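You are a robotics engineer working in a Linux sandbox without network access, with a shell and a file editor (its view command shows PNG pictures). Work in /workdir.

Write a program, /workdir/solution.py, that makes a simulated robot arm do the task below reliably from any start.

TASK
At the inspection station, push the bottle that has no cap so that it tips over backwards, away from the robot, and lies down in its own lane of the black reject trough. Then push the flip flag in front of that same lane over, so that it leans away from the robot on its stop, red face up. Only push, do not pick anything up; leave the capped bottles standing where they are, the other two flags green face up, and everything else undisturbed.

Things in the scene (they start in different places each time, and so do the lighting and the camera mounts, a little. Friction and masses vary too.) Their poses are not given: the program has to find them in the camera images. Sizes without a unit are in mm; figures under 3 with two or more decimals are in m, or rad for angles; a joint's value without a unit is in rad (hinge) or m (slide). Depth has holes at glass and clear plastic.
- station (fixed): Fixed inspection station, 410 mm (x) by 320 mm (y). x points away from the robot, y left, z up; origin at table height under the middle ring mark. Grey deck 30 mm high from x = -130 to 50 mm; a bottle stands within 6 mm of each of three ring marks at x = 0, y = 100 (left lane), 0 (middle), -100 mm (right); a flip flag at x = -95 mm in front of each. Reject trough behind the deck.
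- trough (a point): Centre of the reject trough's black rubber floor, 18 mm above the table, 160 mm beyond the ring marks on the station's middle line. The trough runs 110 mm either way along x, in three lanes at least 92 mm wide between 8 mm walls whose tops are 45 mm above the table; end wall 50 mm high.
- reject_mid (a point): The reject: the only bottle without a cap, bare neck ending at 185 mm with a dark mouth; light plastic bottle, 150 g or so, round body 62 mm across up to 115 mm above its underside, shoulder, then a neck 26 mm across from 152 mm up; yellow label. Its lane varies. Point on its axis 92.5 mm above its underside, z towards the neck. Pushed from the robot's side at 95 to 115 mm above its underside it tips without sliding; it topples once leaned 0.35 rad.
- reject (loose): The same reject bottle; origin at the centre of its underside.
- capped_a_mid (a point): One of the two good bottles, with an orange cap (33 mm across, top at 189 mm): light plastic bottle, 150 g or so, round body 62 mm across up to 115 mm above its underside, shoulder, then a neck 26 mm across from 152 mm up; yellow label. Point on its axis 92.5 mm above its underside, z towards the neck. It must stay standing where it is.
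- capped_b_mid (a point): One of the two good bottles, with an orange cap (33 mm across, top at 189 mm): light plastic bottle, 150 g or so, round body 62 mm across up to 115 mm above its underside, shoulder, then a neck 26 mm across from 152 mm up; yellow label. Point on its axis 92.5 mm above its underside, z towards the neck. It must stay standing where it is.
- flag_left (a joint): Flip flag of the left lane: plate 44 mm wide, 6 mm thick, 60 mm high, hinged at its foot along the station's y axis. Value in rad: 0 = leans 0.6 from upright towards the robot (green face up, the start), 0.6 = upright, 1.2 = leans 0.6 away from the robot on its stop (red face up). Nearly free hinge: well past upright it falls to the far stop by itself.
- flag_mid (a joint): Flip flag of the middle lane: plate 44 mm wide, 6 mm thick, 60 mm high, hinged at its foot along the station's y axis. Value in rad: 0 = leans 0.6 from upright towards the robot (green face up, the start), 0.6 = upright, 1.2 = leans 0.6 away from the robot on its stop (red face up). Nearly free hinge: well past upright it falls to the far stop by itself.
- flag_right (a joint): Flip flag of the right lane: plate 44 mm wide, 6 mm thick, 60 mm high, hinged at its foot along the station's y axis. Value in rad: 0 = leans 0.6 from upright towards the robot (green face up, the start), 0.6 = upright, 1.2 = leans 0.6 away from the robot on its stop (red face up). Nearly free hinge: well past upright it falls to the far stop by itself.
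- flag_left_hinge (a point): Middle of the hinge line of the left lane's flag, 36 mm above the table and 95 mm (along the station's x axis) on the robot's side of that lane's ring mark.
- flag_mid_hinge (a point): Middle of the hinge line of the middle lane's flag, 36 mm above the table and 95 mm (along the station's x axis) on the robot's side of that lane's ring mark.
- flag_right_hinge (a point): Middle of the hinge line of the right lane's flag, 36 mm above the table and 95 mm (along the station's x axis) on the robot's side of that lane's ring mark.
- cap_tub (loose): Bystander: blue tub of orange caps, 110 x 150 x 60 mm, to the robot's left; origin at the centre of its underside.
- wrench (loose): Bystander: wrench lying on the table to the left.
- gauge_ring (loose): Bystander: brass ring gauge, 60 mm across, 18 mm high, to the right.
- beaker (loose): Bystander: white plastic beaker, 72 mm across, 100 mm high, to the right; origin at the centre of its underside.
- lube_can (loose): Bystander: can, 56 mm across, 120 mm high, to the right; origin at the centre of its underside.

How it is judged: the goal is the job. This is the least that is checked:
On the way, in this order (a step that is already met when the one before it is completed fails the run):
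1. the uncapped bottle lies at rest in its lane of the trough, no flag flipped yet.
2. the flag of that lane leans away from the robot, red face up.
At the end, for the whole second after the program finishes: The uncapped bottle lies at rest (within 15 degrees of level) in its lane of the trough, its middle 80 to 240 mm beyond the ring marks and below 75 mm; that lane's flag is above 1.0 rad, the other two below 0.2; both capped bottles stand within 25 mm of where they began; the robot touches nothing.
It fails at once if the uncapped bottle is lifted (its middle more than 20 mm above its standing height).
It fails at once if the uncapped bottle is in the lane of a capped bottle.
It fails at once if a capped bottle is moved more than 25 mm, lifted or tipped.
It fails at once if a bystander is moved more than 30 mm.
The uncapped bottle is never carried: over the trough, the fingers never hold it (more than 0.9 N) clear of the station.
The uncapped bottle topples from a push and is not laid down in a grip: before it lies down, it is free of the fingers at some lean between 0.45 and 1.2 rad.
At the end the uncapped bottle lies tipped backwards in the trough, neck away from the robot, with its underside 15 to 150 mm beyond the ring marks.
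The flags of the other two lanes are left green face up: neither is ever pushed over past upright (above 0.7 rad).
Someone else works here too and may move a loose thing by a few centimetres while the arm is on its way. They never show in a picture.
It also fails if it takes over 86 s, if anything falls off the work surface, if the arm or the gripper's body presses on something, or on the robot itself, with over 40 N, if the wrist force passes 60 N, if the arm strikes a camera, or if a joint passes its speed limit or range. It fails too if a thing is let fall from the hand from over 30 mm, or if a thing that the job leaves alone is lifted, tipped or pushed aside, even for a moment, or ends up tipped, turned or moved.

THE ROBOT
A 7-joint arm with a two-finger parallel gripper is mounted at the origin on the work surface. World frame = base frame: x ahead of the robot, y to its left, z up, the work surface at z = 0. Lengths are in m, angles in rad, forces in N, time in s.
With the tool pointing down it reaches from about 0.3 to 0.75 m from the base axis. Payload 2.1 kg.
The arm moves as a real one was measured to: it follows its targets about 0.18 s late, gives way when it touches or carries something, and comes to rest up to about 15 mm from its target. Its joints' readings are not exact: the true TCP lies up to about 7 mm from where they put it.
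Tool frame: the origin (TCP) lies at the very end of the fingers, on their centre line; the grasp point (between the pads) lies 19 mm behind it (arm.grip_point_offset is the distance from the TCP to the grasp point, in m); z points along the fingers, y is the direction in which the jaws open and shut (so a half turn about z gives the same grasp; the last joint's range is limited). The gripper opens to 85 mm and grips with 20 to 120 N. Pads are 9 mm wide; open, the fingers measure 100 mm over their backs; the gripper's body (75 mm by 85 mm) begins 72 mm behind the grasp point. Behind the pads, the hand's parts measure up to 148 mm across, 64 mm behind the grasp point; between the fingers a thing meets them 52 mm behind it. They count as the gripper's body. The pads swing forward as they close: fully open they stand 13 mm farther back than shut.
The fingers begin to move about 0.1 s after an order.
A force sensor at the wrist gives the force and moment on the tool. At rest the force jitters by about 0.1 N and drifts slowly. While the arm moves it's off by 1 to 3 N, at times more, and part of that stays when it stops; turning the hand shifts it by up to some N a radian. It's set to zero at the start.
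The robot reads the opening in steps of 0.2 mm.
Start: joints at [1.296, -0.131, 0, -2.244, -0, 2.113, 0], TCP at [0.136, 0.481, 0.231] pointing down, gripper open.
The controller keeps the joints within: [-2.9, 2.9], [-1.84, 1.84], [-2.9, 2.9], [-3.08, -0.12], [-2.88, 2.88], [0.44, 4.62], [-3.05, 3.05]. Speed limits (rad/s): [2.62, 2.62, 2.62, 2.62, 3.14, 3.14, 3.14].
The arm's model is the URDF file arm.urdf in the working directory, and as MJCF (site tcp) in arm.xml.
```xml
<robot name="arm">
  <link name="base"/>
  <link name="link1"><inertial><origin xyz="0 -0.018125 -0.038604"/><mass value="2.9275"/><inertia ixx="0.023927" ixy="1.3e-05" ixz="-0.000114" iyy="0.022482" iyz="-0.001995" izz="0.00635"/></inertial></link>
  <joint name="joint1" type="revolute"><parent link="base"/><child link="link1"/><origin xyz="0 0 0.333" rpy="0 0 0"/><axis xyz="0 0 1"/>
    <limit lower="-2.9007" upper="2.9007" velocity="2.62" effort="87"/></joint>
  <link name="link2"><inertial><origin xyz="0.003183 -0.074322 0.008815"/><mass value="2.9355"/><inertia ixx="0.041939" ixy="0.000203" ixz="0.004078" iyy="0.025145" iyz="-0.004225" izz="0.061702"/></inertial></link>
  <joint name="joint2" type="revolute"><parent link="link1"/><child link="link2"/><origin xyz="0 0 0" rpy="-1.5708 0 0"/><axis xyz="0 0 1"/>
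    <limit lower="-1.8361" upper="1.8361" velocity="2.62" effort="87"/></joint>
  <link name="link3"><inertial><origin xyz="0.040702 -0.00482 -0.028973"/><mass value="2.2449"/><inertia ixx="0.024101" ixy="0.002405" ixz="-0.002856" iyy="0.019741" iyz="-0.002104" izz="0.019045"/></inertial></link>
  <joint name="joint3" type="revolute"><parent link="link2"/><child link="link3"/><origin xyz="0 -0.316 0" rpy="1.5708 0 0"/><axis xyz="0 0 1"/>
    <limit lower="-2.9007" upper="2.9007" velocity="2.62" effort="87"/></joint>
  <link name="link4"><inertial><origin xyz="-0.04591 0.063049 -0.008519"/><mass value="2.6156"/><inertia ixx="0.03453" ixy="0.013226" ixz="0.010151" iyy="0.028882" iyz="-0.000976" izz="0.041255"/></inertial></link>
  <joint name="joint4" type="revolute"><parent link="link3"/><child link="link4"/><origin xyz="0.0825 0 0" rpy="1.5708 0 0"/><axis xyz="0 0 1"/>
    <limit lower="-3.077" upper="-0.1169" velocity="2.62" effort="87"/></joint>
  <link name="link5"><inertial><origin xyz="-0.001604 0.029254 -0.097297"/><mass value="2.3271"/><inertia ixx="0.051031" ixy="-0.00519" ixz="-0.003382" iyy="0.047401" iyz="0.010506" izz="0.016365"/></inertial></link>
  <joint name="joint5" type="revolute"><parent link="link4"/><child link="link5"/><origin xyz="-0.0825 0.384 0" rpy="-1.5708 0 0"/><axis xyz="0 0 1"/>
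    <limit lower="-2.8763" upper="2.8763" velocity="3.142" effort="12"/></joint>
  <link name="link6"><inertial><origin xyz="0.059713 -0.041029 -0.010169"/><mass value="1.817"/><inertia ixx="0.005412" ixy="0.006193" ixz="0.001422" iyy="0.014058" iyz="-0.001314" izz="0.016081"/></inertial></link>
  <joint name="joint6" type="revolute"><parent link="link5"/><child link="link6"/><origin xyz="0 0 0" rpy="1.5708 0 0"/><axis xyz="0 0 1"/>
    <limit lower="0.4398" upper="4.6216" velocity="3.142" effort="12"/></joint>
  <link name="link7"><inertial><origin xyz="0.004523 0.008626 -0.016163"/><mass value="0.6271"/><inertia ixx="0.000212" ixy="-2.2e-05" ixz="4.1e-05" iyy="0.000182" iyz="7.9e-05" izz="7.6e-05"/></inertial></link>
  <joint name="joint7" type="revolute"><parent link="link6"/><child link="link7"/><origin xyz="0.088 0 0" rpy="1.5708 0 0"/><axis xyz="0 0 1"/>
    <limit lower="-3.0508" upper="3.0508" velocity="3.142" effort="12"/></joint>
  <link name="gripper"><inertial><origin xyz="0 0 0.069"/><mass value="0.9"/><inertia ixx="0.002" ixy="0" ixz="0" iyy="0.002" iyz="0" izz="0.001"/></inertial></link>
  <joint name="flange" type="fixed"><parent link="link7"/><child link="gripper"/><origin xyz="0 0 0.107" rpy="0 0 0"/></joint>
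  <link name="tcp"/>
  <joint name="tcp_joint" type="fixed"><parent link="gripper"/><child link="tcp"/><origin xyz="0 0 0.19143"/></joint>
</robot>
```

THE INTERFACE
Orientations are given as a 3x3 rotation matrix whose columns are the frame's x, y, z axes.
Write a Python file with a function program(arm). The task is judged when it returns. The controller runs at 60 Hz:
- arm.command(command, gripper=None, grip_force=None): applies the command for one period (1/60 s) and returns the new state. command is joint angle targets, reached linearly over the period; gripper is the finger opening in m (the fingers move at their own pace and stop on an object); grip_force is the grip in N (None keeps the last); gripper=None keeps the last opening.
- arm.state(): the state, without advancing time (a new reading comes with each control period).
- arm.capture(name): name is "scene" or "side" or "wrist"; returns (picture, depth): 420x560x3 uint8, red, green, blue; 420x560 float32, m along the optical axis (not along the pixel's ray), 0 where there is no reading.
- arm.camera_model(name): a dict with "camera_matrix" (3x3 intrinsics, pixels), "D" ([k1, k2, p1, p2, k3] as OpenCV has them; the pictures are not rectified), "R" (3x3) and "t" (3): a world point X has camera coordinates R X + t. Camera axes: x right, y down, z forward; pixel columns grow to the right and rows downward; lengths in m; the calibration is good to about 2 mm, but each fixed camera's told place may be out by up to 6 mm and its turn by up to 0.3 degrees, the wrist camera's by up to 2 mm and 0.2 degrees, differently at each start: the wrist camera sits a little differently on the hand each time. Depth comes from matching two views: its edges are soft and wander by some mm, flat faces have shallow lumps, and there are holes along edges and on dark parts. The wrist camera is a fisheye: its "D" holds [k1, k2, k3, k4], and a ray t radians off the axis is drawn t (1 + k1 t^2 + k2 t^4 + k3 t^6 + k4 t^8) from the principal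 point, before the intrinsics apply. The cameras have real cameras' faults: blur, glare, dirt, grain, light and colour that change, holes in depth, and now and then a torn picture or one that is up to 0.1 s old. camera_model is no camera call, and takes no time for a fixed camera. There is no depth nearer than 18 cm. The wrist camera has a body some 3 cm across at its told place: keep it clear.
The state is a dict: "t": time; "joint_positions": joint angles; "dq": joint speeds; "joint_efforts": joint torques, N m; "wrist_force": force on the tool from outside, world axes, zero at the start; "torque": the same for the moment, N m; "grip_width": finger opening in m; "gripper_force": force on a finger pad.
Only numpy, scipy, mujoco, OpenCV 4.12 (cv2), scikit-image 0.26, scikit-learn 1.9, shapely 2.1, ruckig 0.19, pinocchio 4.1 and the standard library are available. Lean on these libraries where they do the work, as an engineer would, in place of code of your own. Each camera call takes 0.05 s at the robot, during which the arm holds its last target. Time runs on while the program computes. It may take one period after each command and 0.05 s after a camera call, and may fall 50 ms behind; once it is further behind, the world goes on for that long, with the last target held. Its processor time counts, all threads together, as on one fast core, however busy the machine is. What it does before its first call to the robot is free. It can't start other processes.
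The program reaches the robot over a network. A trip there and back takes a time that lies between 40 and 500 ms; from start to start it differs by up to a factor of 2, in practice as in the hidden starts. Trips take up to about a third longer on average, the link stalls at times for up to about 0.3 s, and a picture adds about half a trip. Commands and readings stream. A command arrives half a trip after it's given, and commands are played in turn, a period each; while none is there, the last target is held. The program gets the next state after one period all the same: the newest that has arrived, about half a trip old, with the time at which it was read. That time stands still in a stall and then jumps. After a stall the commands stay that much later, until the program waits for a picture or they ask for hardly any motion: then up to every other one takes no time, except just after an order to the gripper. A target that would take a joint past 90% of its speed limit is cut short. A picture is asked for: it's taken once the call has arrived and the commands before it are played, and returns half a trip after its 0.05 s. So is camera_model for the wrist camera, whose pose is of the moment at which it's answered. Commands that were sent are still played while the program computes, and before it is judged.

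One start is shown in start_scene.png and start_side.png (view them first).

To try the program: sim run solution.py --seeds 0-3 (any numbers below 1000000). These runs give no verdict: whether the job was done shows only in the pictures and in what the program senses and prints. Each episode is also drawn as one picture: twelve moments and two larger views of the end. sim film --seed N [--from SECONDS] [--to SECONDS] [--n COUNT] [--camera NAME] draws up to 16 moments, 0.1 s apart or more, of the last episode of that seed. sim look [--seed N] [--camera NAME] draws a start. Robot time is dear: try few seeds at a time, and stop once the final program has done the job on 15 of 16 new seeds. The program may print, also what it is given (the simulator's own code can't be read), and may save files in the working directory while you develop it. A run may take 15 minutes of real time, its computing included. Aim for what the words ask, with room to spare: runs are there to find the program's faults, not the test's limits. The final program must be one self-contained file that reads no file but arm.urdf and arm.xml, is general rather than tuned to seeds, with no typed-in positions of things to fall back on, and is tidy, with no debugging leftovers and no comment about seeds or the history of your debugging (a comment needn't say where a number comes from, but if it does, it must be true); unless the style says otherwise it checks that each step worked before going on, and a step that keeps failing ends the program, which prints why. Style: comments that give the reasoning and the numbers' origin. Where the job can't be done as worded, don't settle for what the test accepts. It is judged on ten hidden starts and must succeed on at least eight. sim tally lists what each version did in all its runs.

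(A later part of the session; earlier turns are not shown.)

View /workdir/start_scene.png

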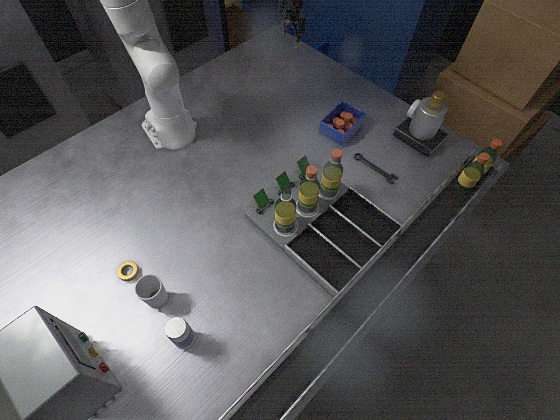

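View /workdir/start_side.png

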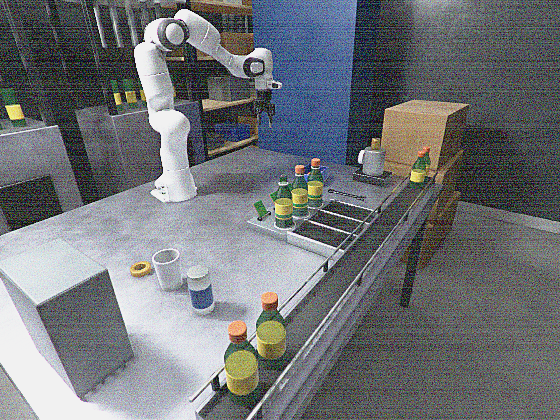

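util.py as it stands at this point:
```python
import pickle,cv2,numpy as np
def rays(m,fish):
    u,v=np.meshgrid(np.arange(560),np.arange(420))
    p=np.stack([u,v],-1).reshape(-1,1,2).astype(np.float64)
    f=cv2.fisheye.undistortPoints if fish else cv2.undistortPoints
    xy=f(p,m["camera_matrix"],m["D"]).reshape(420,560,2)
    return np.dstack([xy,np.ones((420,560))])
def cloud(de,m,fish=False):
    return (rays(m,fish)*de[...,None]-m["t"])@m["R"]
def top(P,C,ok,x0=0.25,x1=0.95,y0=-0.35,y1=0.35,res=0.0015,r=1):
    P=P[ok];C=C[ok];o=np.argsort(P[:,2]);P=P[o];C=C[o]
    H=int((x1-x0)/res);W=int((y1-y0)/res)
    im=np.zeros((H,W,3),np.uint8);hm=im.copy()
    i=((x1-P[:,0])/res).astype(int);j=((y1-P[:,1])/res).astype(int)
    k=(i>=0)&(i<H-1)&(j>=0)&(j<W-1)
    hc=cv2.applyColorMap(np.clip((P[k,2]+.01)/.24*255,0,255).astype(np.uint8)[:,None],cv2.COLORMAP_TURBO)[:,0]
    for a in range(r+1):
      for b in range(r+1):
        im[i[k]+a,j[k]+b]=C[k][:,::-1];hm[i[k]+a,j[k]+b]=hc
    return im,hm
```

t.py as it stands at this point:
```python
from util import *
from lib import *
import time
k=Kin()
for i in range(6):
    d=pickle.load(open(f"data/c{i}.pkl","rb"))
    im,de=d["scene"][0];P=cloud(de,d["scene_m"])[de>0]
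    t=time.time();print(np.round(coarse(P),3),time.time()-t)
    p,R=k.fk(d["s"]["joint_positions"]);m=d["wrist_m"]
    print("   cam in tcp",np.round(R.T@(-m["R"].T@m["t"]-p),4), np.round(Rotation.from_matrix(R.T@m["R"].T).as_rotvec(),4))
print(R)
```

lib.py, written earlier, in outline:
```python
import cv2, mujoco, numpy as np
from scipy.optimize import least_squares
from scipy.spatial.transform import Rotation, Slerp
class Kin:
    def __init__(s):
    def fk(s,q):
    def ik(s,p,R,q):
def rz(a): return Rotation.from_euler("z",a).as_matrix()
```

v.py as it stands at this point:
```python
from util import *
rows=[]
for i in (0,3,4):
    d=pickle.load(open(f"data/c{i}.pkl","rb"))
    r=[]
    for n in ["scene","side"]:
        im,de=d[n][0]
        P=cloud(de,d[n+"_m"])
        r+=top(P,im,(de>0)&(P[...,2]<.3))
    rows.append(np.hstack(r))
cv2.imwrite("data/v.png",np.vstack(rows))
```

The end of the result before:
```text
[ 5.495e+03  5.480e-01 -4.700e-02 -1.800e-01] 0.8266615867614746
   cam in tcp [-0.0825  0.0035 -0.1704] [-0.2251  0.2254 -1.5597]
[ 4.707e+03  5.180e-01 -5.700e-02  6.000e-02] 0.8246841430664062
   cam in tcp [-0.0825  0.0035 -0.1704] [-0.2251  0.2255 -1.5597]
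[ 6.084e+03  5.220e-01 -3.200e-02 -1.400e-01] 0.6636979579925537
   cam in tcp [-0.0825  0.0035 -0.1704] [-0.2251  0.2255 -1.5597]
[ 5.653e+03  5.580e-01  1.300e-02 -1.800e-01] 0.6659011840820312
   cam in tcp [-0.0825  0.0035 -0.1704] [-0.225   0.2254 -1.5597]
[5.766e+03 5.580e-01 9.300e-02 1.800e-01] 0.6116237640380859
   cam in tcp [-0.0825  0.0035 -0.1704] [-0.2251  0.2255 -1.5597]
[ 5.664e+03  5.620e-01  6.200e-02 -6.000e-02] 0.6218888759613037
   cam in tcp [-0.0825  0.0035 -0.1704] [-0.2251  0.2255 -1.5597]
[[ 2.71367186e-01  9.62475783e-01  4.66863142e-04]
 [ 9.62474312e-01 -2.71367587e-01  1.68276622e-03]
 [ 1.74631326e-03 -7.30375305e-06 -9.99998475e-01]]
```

```bash
cd /workdir; cat lib.py > cap2.py; sed -n '2,8p' util.py >> cap2.py; cat >> cap2.py <<'E'
import pickle,os
def tool(yaw,tilt):
    return rz(yaw)@Rotation.from_euler("y",-tilt).as_matrix()@np.diag([1.,-1,-1])
def program(arm):
    k=Kin(); d={}; log=[]
    im,de=arm.capture("scene"); m=arm.camera_model("scene"); d["scene"]=(im,de,m)
    _,x,y,a=coarse(cloud(de,m)[de>0]); o=np.array([x,y,0]); d["st"]=(x,y,a)
    S={"q":arm.state()["joint_positions"].copy()}
    def send(q,g=None):
        s=arm.command(q,gripper=g); S["q"]=q; log.append((s["t"],q.copy(),s["joint_positions"].copy(),s["wrist_force"].copy())); return s
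    def go(p,R,T,g,name):
        p=o+rz(a)@p
        q0=S["q"];q1=k.ik(p,R,q0)
        for u in np.linspace(0,1,int(T*60)):
            send(q0+(q1-q0)*u**3*(10-15*u+6*u*u),g)
        for j in range(3):
            for _ in range(30): s=send(q1)
            print(name,round(s["t"],2),np.round((k.fk(s["joint_positions"])[0]-p)*1e3,1),np.round(s["wrist_force"],1))
        print(np.round(q1,2), np.round(s["joint_positions"]-q1,4))
        d[name]=(*arm.capture("wrist"),arm.camera_model("wrist"))
        d[name+"_side"]=(*arm.capture("side"),arm.camera_model("side"))
    go(np.array([-.05,0,.33]),tool(a,.2),3,.085,"survey")
    go(np.array([-.13,0,.25]),tool(a,.55),1.5,.03,"mid")
    go(np.array([-.09,0,.135]),tool(a,.55),1.5,.03,"pre")
    go(np.array([-.09,0.1,.135]),tool(a,.55),1.5,.0,"pre2")
    go(np.array([-.19,0.1,.135]),tool(a,.3),1.5,.0,"pre3")
    d["log"]=log
    i=0
    while os.path.exists(f"data/w{i}.pkl"): i+=1
    pickle.dump(d,open(f"data/w{i}.pkl","wb"))
E
sim run cap2.py --seeds 0; sim run cap2.py --seeds 4
cat > v.py <<'E'
from util import *
rows=[]
for i in (0,1):
    d=pickle.load(open(f"data/w{i}.pkl","rb"))
    r=[];r2=[]
    for n in ["survey","mid","pre","pre2"]:
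        im,de,m=d[n]
        P=cloud(de,m,True)
        dv=cv2.applyColorMap(np.clip((P[...,2]+.01)/.24*255,0,255).astype(np.uint8),cv2.COLORMAP_TURBO); dv[de==0]=0
        r.append(im[...,::-1]);r2.append(dv)
    rows+=[np.hstack(r),np.hstack(r2)]
cv2.imwrite("data/v.png",np.vstack(rows))
E
python v.py
```

View /workdir/data/v.png

```text
seed 0: stopped at 0.00 s: the program stopped with an error, or used up its computing time (0.0 s)
  peaks (forces smoothed over 0.04 s; joint_speed as a share of its limit): {'wrist_N': 0.0, 'joint_speed': 0.0}
  printed:
    Traceback (most recent call last):
      File "/workdir/cap2.py", line 45
        import pickle,os
        ^^^^^^
    IndentationError: expected an indented block after function definition on line 44
1 run
seed 4: stopped at 0.00 s: the program stopped with an error, or used up its computing time (0.0 s)
  peaks (forces smoothed over 0.04 s; joint_speed as a share of its limit): {'wrist_N': 0.0, 'joint_speed': 0.0}
  printed:
    Traceback (most recent call last):
      File "/workdir/cap2.py", line 45
        import pickle,os
        ^^^^^^
    IndentationError: expected an indented block after function definition on line 44
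1 run
Traceback (most recent call last):
  File "/workdir/v.py", line 4, in <module>
    d=pickle.load(open(f"data/w{i}.pkl","rb"))
                  ~~~~^^^^^^^^^^^^^^^^^^^^^^^
FileNotFoundError: [Errno 2] No such file or directory: 'data/w0.pkl'
```

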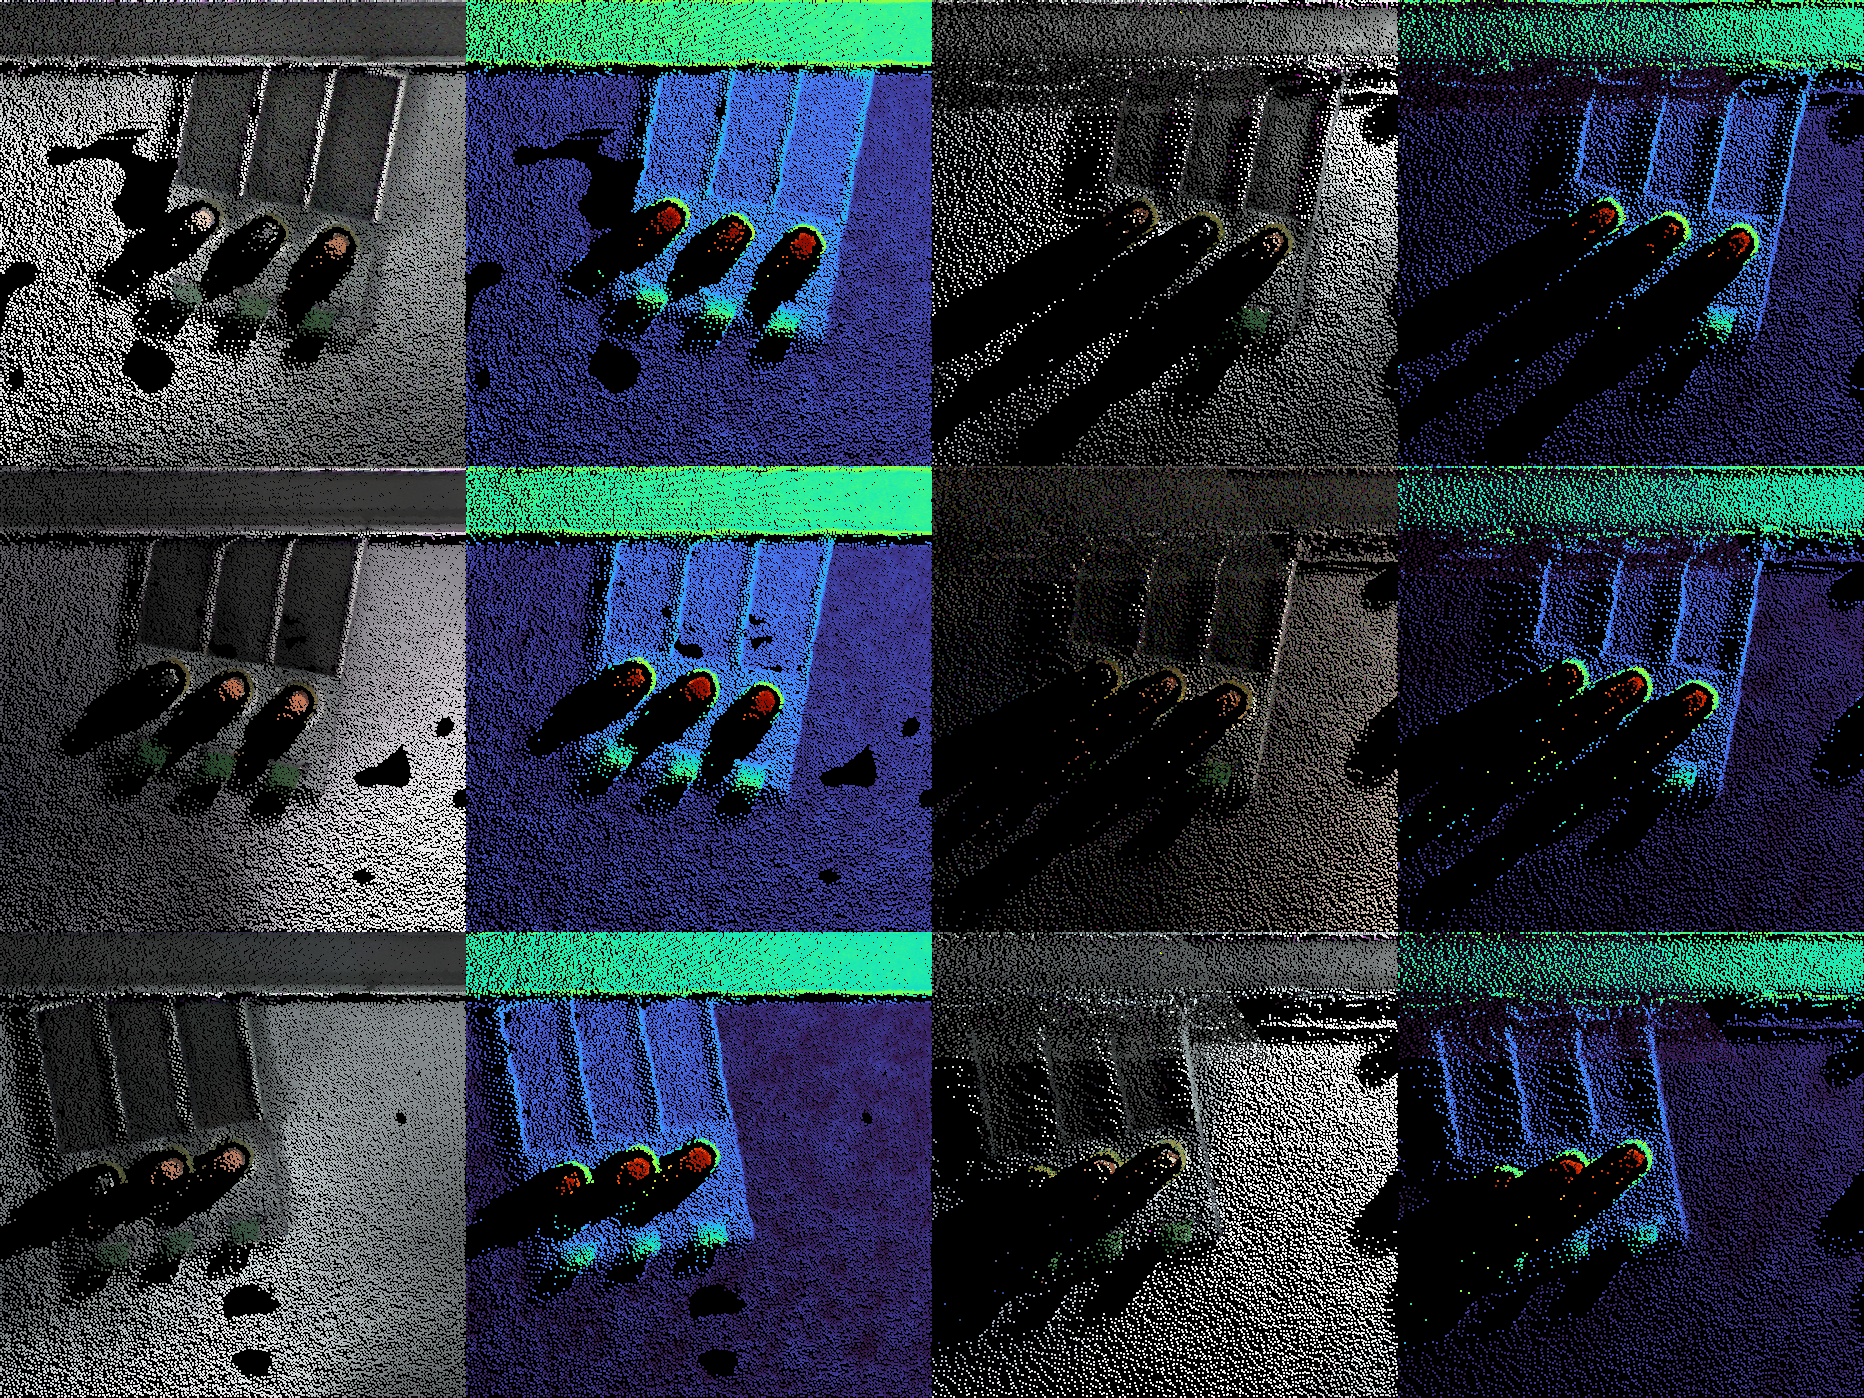

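```bash
cd /workdir; sed -i '44a\    return (rays(m,fish)*de[...,None]-m["t"])@m["R"]' cap2.py; python -m py_compile cap2.py && sim run cap2.py --seeds 0 && sim run cap2.py --seeds 4; python v.py
```

View /workdir/data/v.png

```text
seed 0: ran (24.19 s, 0.69 s of it while the program computed)
  peaks (forces smoothed over 0.04 s; joint_speed as a share of its limit): {'wrist_N': 0.83, 'joint_speed': 0.32}
  printed:
    survey 4.32 [8.8 3.2 0.7] [ 5.1 -6.   0.9]
    survey 4.82 [8.8 3.2 0.7] [ 5.  -6.2  0.8]
    survey 5.32 [8.8 3.2 0.7] [ 4.8 -6.4  0.9]
    [ 0.59 -0.44 -0.57 -2.27 -0.31  2.07  0.35] [-0.0007  0.0332  0.001   0.0256  0.0249  0.0057 -0.022 ]
    mid 8.37 [ 3.8 -0.1 -3.1] [ 4.  -7.   3.1]
    mid 8.87 [ 3.9 -0.1 -2.8] [ 4.2 -6.6  3.2]
    mid 9.37 [ 3.9 -0.1 -2.8] [ 4.4 -6.7  3.2]
    [ 0.29 -0.85 -0.4  -2.94 -0.73  2.6   0.66] [ 0.019   0.0358 -0.0101  0.0283  0.0256 -0.0138 -0.0234]
    pre 12.47 [-6.6 -0.2 -1.9] [ 3.9 -6.1  3.7]
    pre 12.97 [-6.  -0.2 -1.3] [ 4.5 -6.2  3.2]
    pre 13.47 [-6.  -0.2 -1.3] [ 4.4 -6.5  3.1]
    [-0.17 -0.24 -0.12 -2.84 -1.28  3.18  1.18] [ 0.019  -0.018  -0.0153 -0.0207  0.0332 -0.015  -0.0335]
    pre2 16.53 [-5.7 -3.6  0.9] [ 3.9 -6.4  3.4]
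    pre2 17.03 [-5.7 -3.6  0.8] [ 4.1 -6.4  3.2]
    pre2 17.53 [-5.7 -3.6  0.8] [ 4.2 -6.4  2.9]
    [-0.07 -0.2   0.11 -2.77 -1.2   3.04  1.4 ] [-0.0098 -0.0187 -0.0088 -0.0203 -0.0184  0.0179 -0.0128]
    pre3 20.57 [ 9.1 -1.1 -2.1] [ 5.4 -6.8  1.6]
    pre3 21.07 [ 9.  -1.  -2.2] [ 5.4 -6.6  1.4]
    pre3 21.57 [ 9.  -1.  -2.2] [ 5.5 -6.5  1.6]
    [ 0.37 -0.5  -0.15 -2.96 -0.46  2.7   0.8 ] [-0.0152  0.0416  0.0153  0.0237 -0.0333  0.0156  0.0485]
seed 0 drawn, picture: /workdir/pics/film_9_0.png
1 run
seed 4: ran (26.32 s, 0.47 s of it while the program computed)
  peaks (forces smoothed over 0.04 s; joint_speed as a share of its limit): {'wrist_N': 0.83, 'joint_speed': 0.31}
  printed:
    survey 3.97 [ 4.4  7.4 -4.2] [ 0.4  3.4 -0.9]
    survey 4.67 [ 4.6  5.4 -4.1] [ 0.6  4.  -0.6]
    survey 5.17 [ 4.5  5.4 -4.1] [ 0.8  4.1 -0.6]
    [ 0.63 -0.38 -0.5  -2.24 -0.28  2.08  0.44] [-0.0019  0.019   0.0014  0.0034  0.0221  0.0174 -0.0196]
    mid 8.68 [ 4.4  1.3 -3.3] [ 0.4  3.8 -1.6]
    mid 9.18 [ 4.1  1.1 -2.7] [ 0.6  3.8 -1.4]
    mid 9.68 [ 4.1  1.1 -2.7] [ 0.5  3.8 -1.4]
    [ 0.38 -0.76 -0.28 -2.9  -0.72  2.6   0.84] [ 0.0188  0.0353 -0.012   0.029   0.0257 -0.0152 -0.024 ]
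    pre 13.17 [-7.5 -1.8 -1.8] [ 0.5  4.5 -1.7]
    pre 13.66 [-6.1 -1.4 -1. ] [ 0.5  4.5 -1. ]
    pre 14.17 [-6.1 -1.4 -1.1] [ 0.7  4.8 -1.1]
    [-0.04 -0.23 -0.05 -2.8  -1.28  3.08  1.35] [ 0.0191 -0.0177 -0.0156 -0.0198  0.0329 -0.014  -0.0331]
    pre2 17.66 [-4.8 -4.2  1. ] [ 0.8  4.7 -1.5]
    pre2 18.17 [-4.6 -4.3  0.9] [ 0.7  4.5 -1.5]
    pre2 18.66 [-4.6 -4.3  0.9] [ 0.6  4.5 -1.7]
    [ 0.1  -0.15  0.12 -2.69 -1.16  2.94  1.5 ] [-0.0097 -0.0179 -0.0077 -0.0202 -0.0186  0.0192 -0.0119]
    pre3 22.16 [ 9.8  1.6 -2.3] [ 0.8  4.3 -0.9]
    pre3 22.67 [ 9.1  1.3 -2.7] [ 0.8  4.8 -0.8]
    pre3 23.16 [ 9.1  1.3 -2.7] [ 0.5  4.7 -0.8]
    [ 0.42 -0.38 -0.02 -2.86 -0.41  2.7   0.93] [-0.0167  0.0384  0.0144  0.0244 -0.0339  0.0133  0.0475]
seed 4 drawn, picture: /workdir/pics/film_10_4.png
1 run
```

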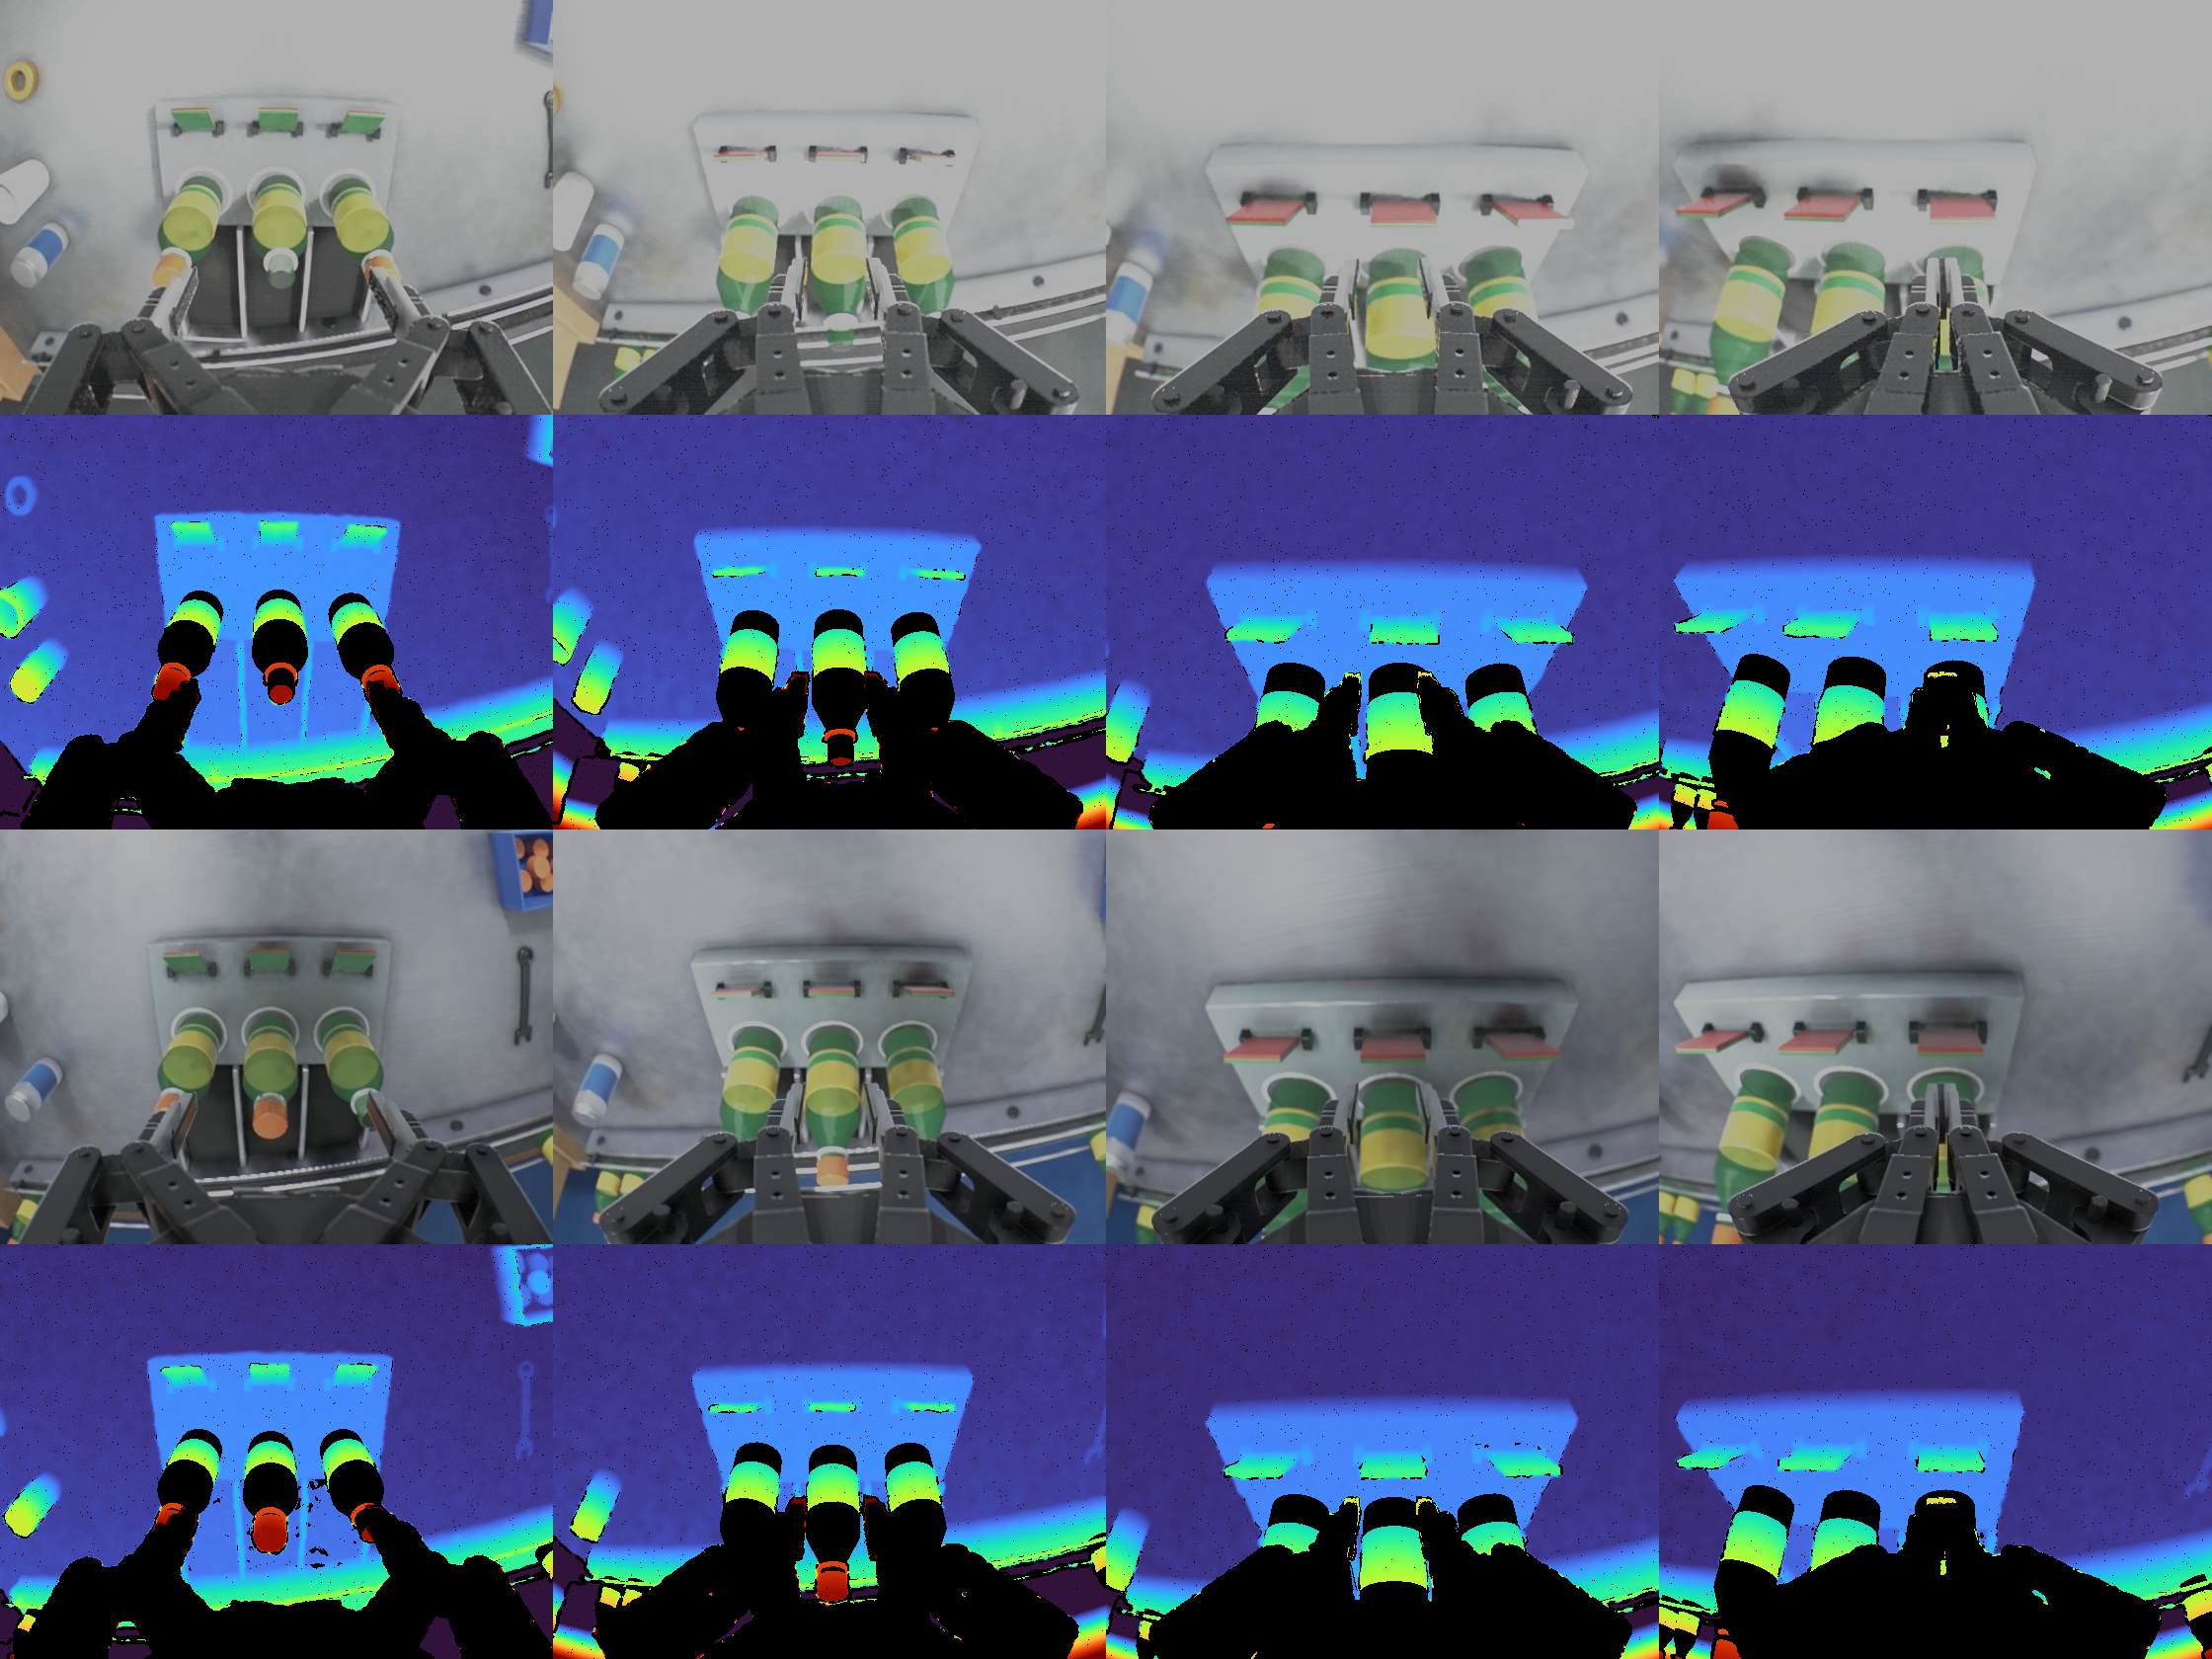

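```bash
cd /workdir; cat > t.py <<'E'
import pickle,numpy as np
try:
    import matplotlib; matplotlib.use("Agg"); import matplotlib.pyplot as plt
except Exception as e: print(e); raise
f,ax=plt.subplots(7,2,figsize=(18,14))
for i in (0,1):
    L=pickle.load(open(f"data/w{i}.pkl","rb"))["log"]
    t=np.array([l[0] for l in L]);c=np.array([l[1] for l in L]);q=np.array([l[2] for l in L])
    for j in range(7):
        ax[j,i].plot(c[:,j]);ax[j,i].plot(q[:,j]);ax[j,i].grid()
plt.tight_layout();plt.savefig("data/v.png")
E
python t.py
```

View /workdir/pics/film_9_0.png

```text
No module named 'matplotlib'
Traceback (most recent call last):
  File "/workdir/t.py", line 3, in <module>
    import matplotlib; matplotlib.use("Agg"); import matplotlib.pyplot as plt
    ^^^^^^^^^^^^^^^^^
ModuleNotFoundError: No module named 'matplotlib'
```

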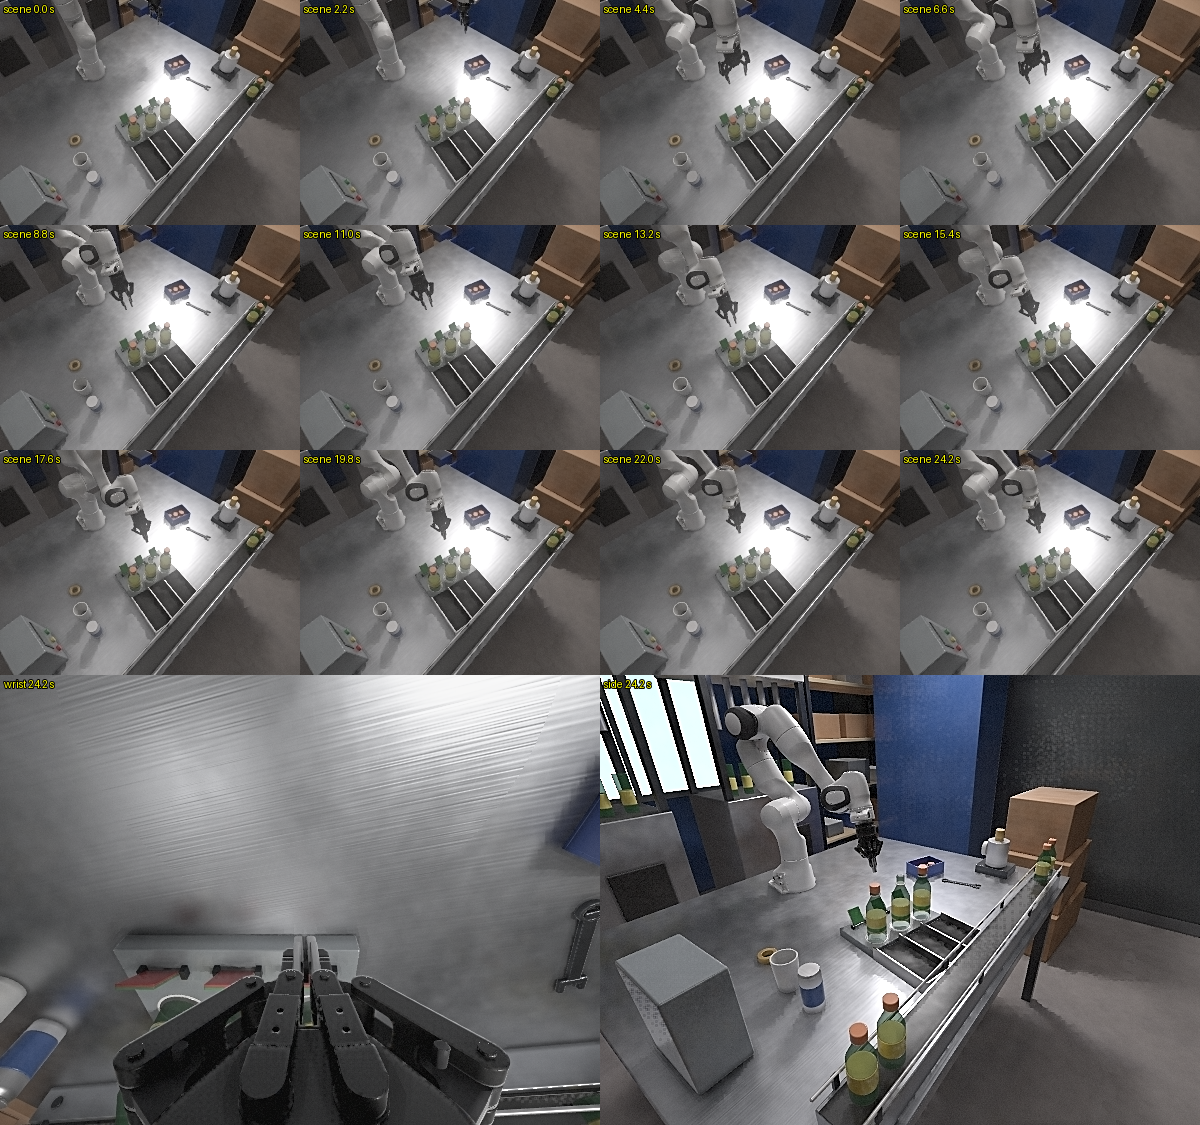

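```bash
cd /workdir; cat >> util.py <<'E'
def plot(panels,fn,W=900,H=200,cols=2):
    out=[]
    for title,ys in panels:
        im=np.full((H,W,3),255,np.uint8); lo=min(np.min(y) for y in ys); hi=max(np.max(y) for y in ys)+1e-9
        f=lambda y:(H-10-(y-lo)/(hi-lo)*(H-20))
        if lo<0<hi: cv2.line(im,(0,int(f(0))),(W,int(f(0))),(190,190,190))
        for y,c in zip(ys,[(0,0,220),(0,150,0),(220,0,0),(0,0,0)]):
            cv2.polylines(im,[np.c_[np.linspace(0,W-1,len(y)),f(np.array(y))].astype(np.int32)],False,c,1,cv2.LINE_AA)
        cv2.putText(im,f"{title} [{lo:.3f},{hi:.3f}]",(5,14),0,.5,(0,0,0)); cv2.rectangle(im,(0,0),(W-1,H-1),(0,0,0)); out.append(im)
    while len(out)%cols: out.append(out[0]*0)
    cv2.imwrite(fn,np.vstack([np.hstack(out[i:i+cols]) for i in range(0,len(out),cols)]))
E
cat > t.py <<'E'
from util import *
from lib import *
k=Kin();pan=[[],[]]
for i in (0,1):
    L=pickle.load(open(f"data/w{i}.pkl","rb"))["log"]
    t=np.array([l[0] for l in L]);c=np.array([l[1] for l in L]);q=np.array([l[2] for l in L])
    for j in range(7): pan[i].append((f"j{j+1}",[c[:,j]-q[:,j],np.gradient(c[:,j])*60*.3,np.gradient(q[:,j])*60*.3]))
    # rest errors
    for n in [269,449,629,809,989]:
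        k.fk(q[n]);mujoco.mj_comPos(k.m,k.d); J=np.zeros((6,7))
        mujoco.mj_jacBody(k.m,k.d,J[:3],J[3:],k.m.body("gripper").id)
        e=c[n]-q[n]
        for kx in ([750]*3+[15]*3,[400]*3+[15]*3):
            K=J.T@np.diag(kx)@J+np.diag([40,30,50,25,35,25,10])
            print(kx[0],np.round(K@e,2),end=" ")
        print(np.round(c[n]-c[n-180-30*(n<300)],2))
plot([p for ab in zip(*pan) for p in ab],"data/v.png")
E
python t.py
```

View /workdir/data/v.png

```text
750 [-1.16 -2.03 -1.02 -1.57 -0.91 -0.81  0.34] 400 [-0.67 -1.54 -0.62 -1.12 -0.89 -0.5   0.34] [-0.56 -0.24 -0.45 -0.02 -0.25 -0.03  0.27]
750 [-0.69 -1.98  0.81 -1.61 -0.98  0.47  0.35] 400 [-0.77 -1.74  0.69 -0.99 -0.96  0.57  0.35] [-0.3  -0.41  0.17 -0.68 -0.42  0.52  0.32]
750 [-0.9   0.12  0.61  2.05 -0.88  0.53  0.35] 400 [-0.82  0.26  0.68  1.39 -1.    0.52  0.35] [-0.46  0.61  0.29  0.1  -0.55  0.58  0.52]
750 [ 1.05  0.57  1.06  2.15  1.08 -0.27  0.36] 400 [ 0.63  0.59  0.65  1.36  0.99 -0.41  0.36] [ 0.1   0.03  0.23  0.07  0.08 -0.13  0.22]
750 [ 0.83 -1.9  -0.63 -1.75  1.02 -0.53 -0.72] 400 [ 0.86 -1.57 -0.61 -1.26  1.04 -0.43 -0.72] [ 0.44 -0.29 -0.26 -0.19  0.74 -0.34 -0.6 ]
750 [-1.1  -2.46 -0.85  1.06 -0.93 -0.51  0.34] 400 [-0.64 -1.54 -0.55  0.53 -0.89 -0.5   0.34] [-0.53 -0.2  -0.4   0.   -0.22 -0.03  0.35]
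750 [-0.66 -1.99  0.89 -1.69 -1.01  0.44  0.35] 400 [-0.74 -1.74  0.77 -1.04 -0.98  0.56  0.35] [-0.25 -0.38  0.22 -0.66 -0.44  0.52  0.4 ]
750 [-0.82  0.18  0.7   1.97 -0.92  0.51  0.35] 400 [-0.78  0.27  0.74  1.35 -1.02  0.5   0.35] [-0.42  0.53  0.24  0.1  -0.56  0.48  0.52]
750 [ 1.17  0.58  1.13  2.09  1.04 -0.25  0.36] 400 [ 0.68  0.58  0.66  1.33  0.97 -0.42  0.36] [ 0.14  0.08  0.17  0.11  0.12 -0.14  0.15]
750 [ 0.88 -1.95 -0.57 -1.76  1.02 -0.52 -0.72] 400 [ 0.91 -1.54 -0.54 -1.27  1.03 -0.42 -0.72] [ 0.32 -0.24 -0.14 -0.17  0.75 -0.23 -0.57]
```

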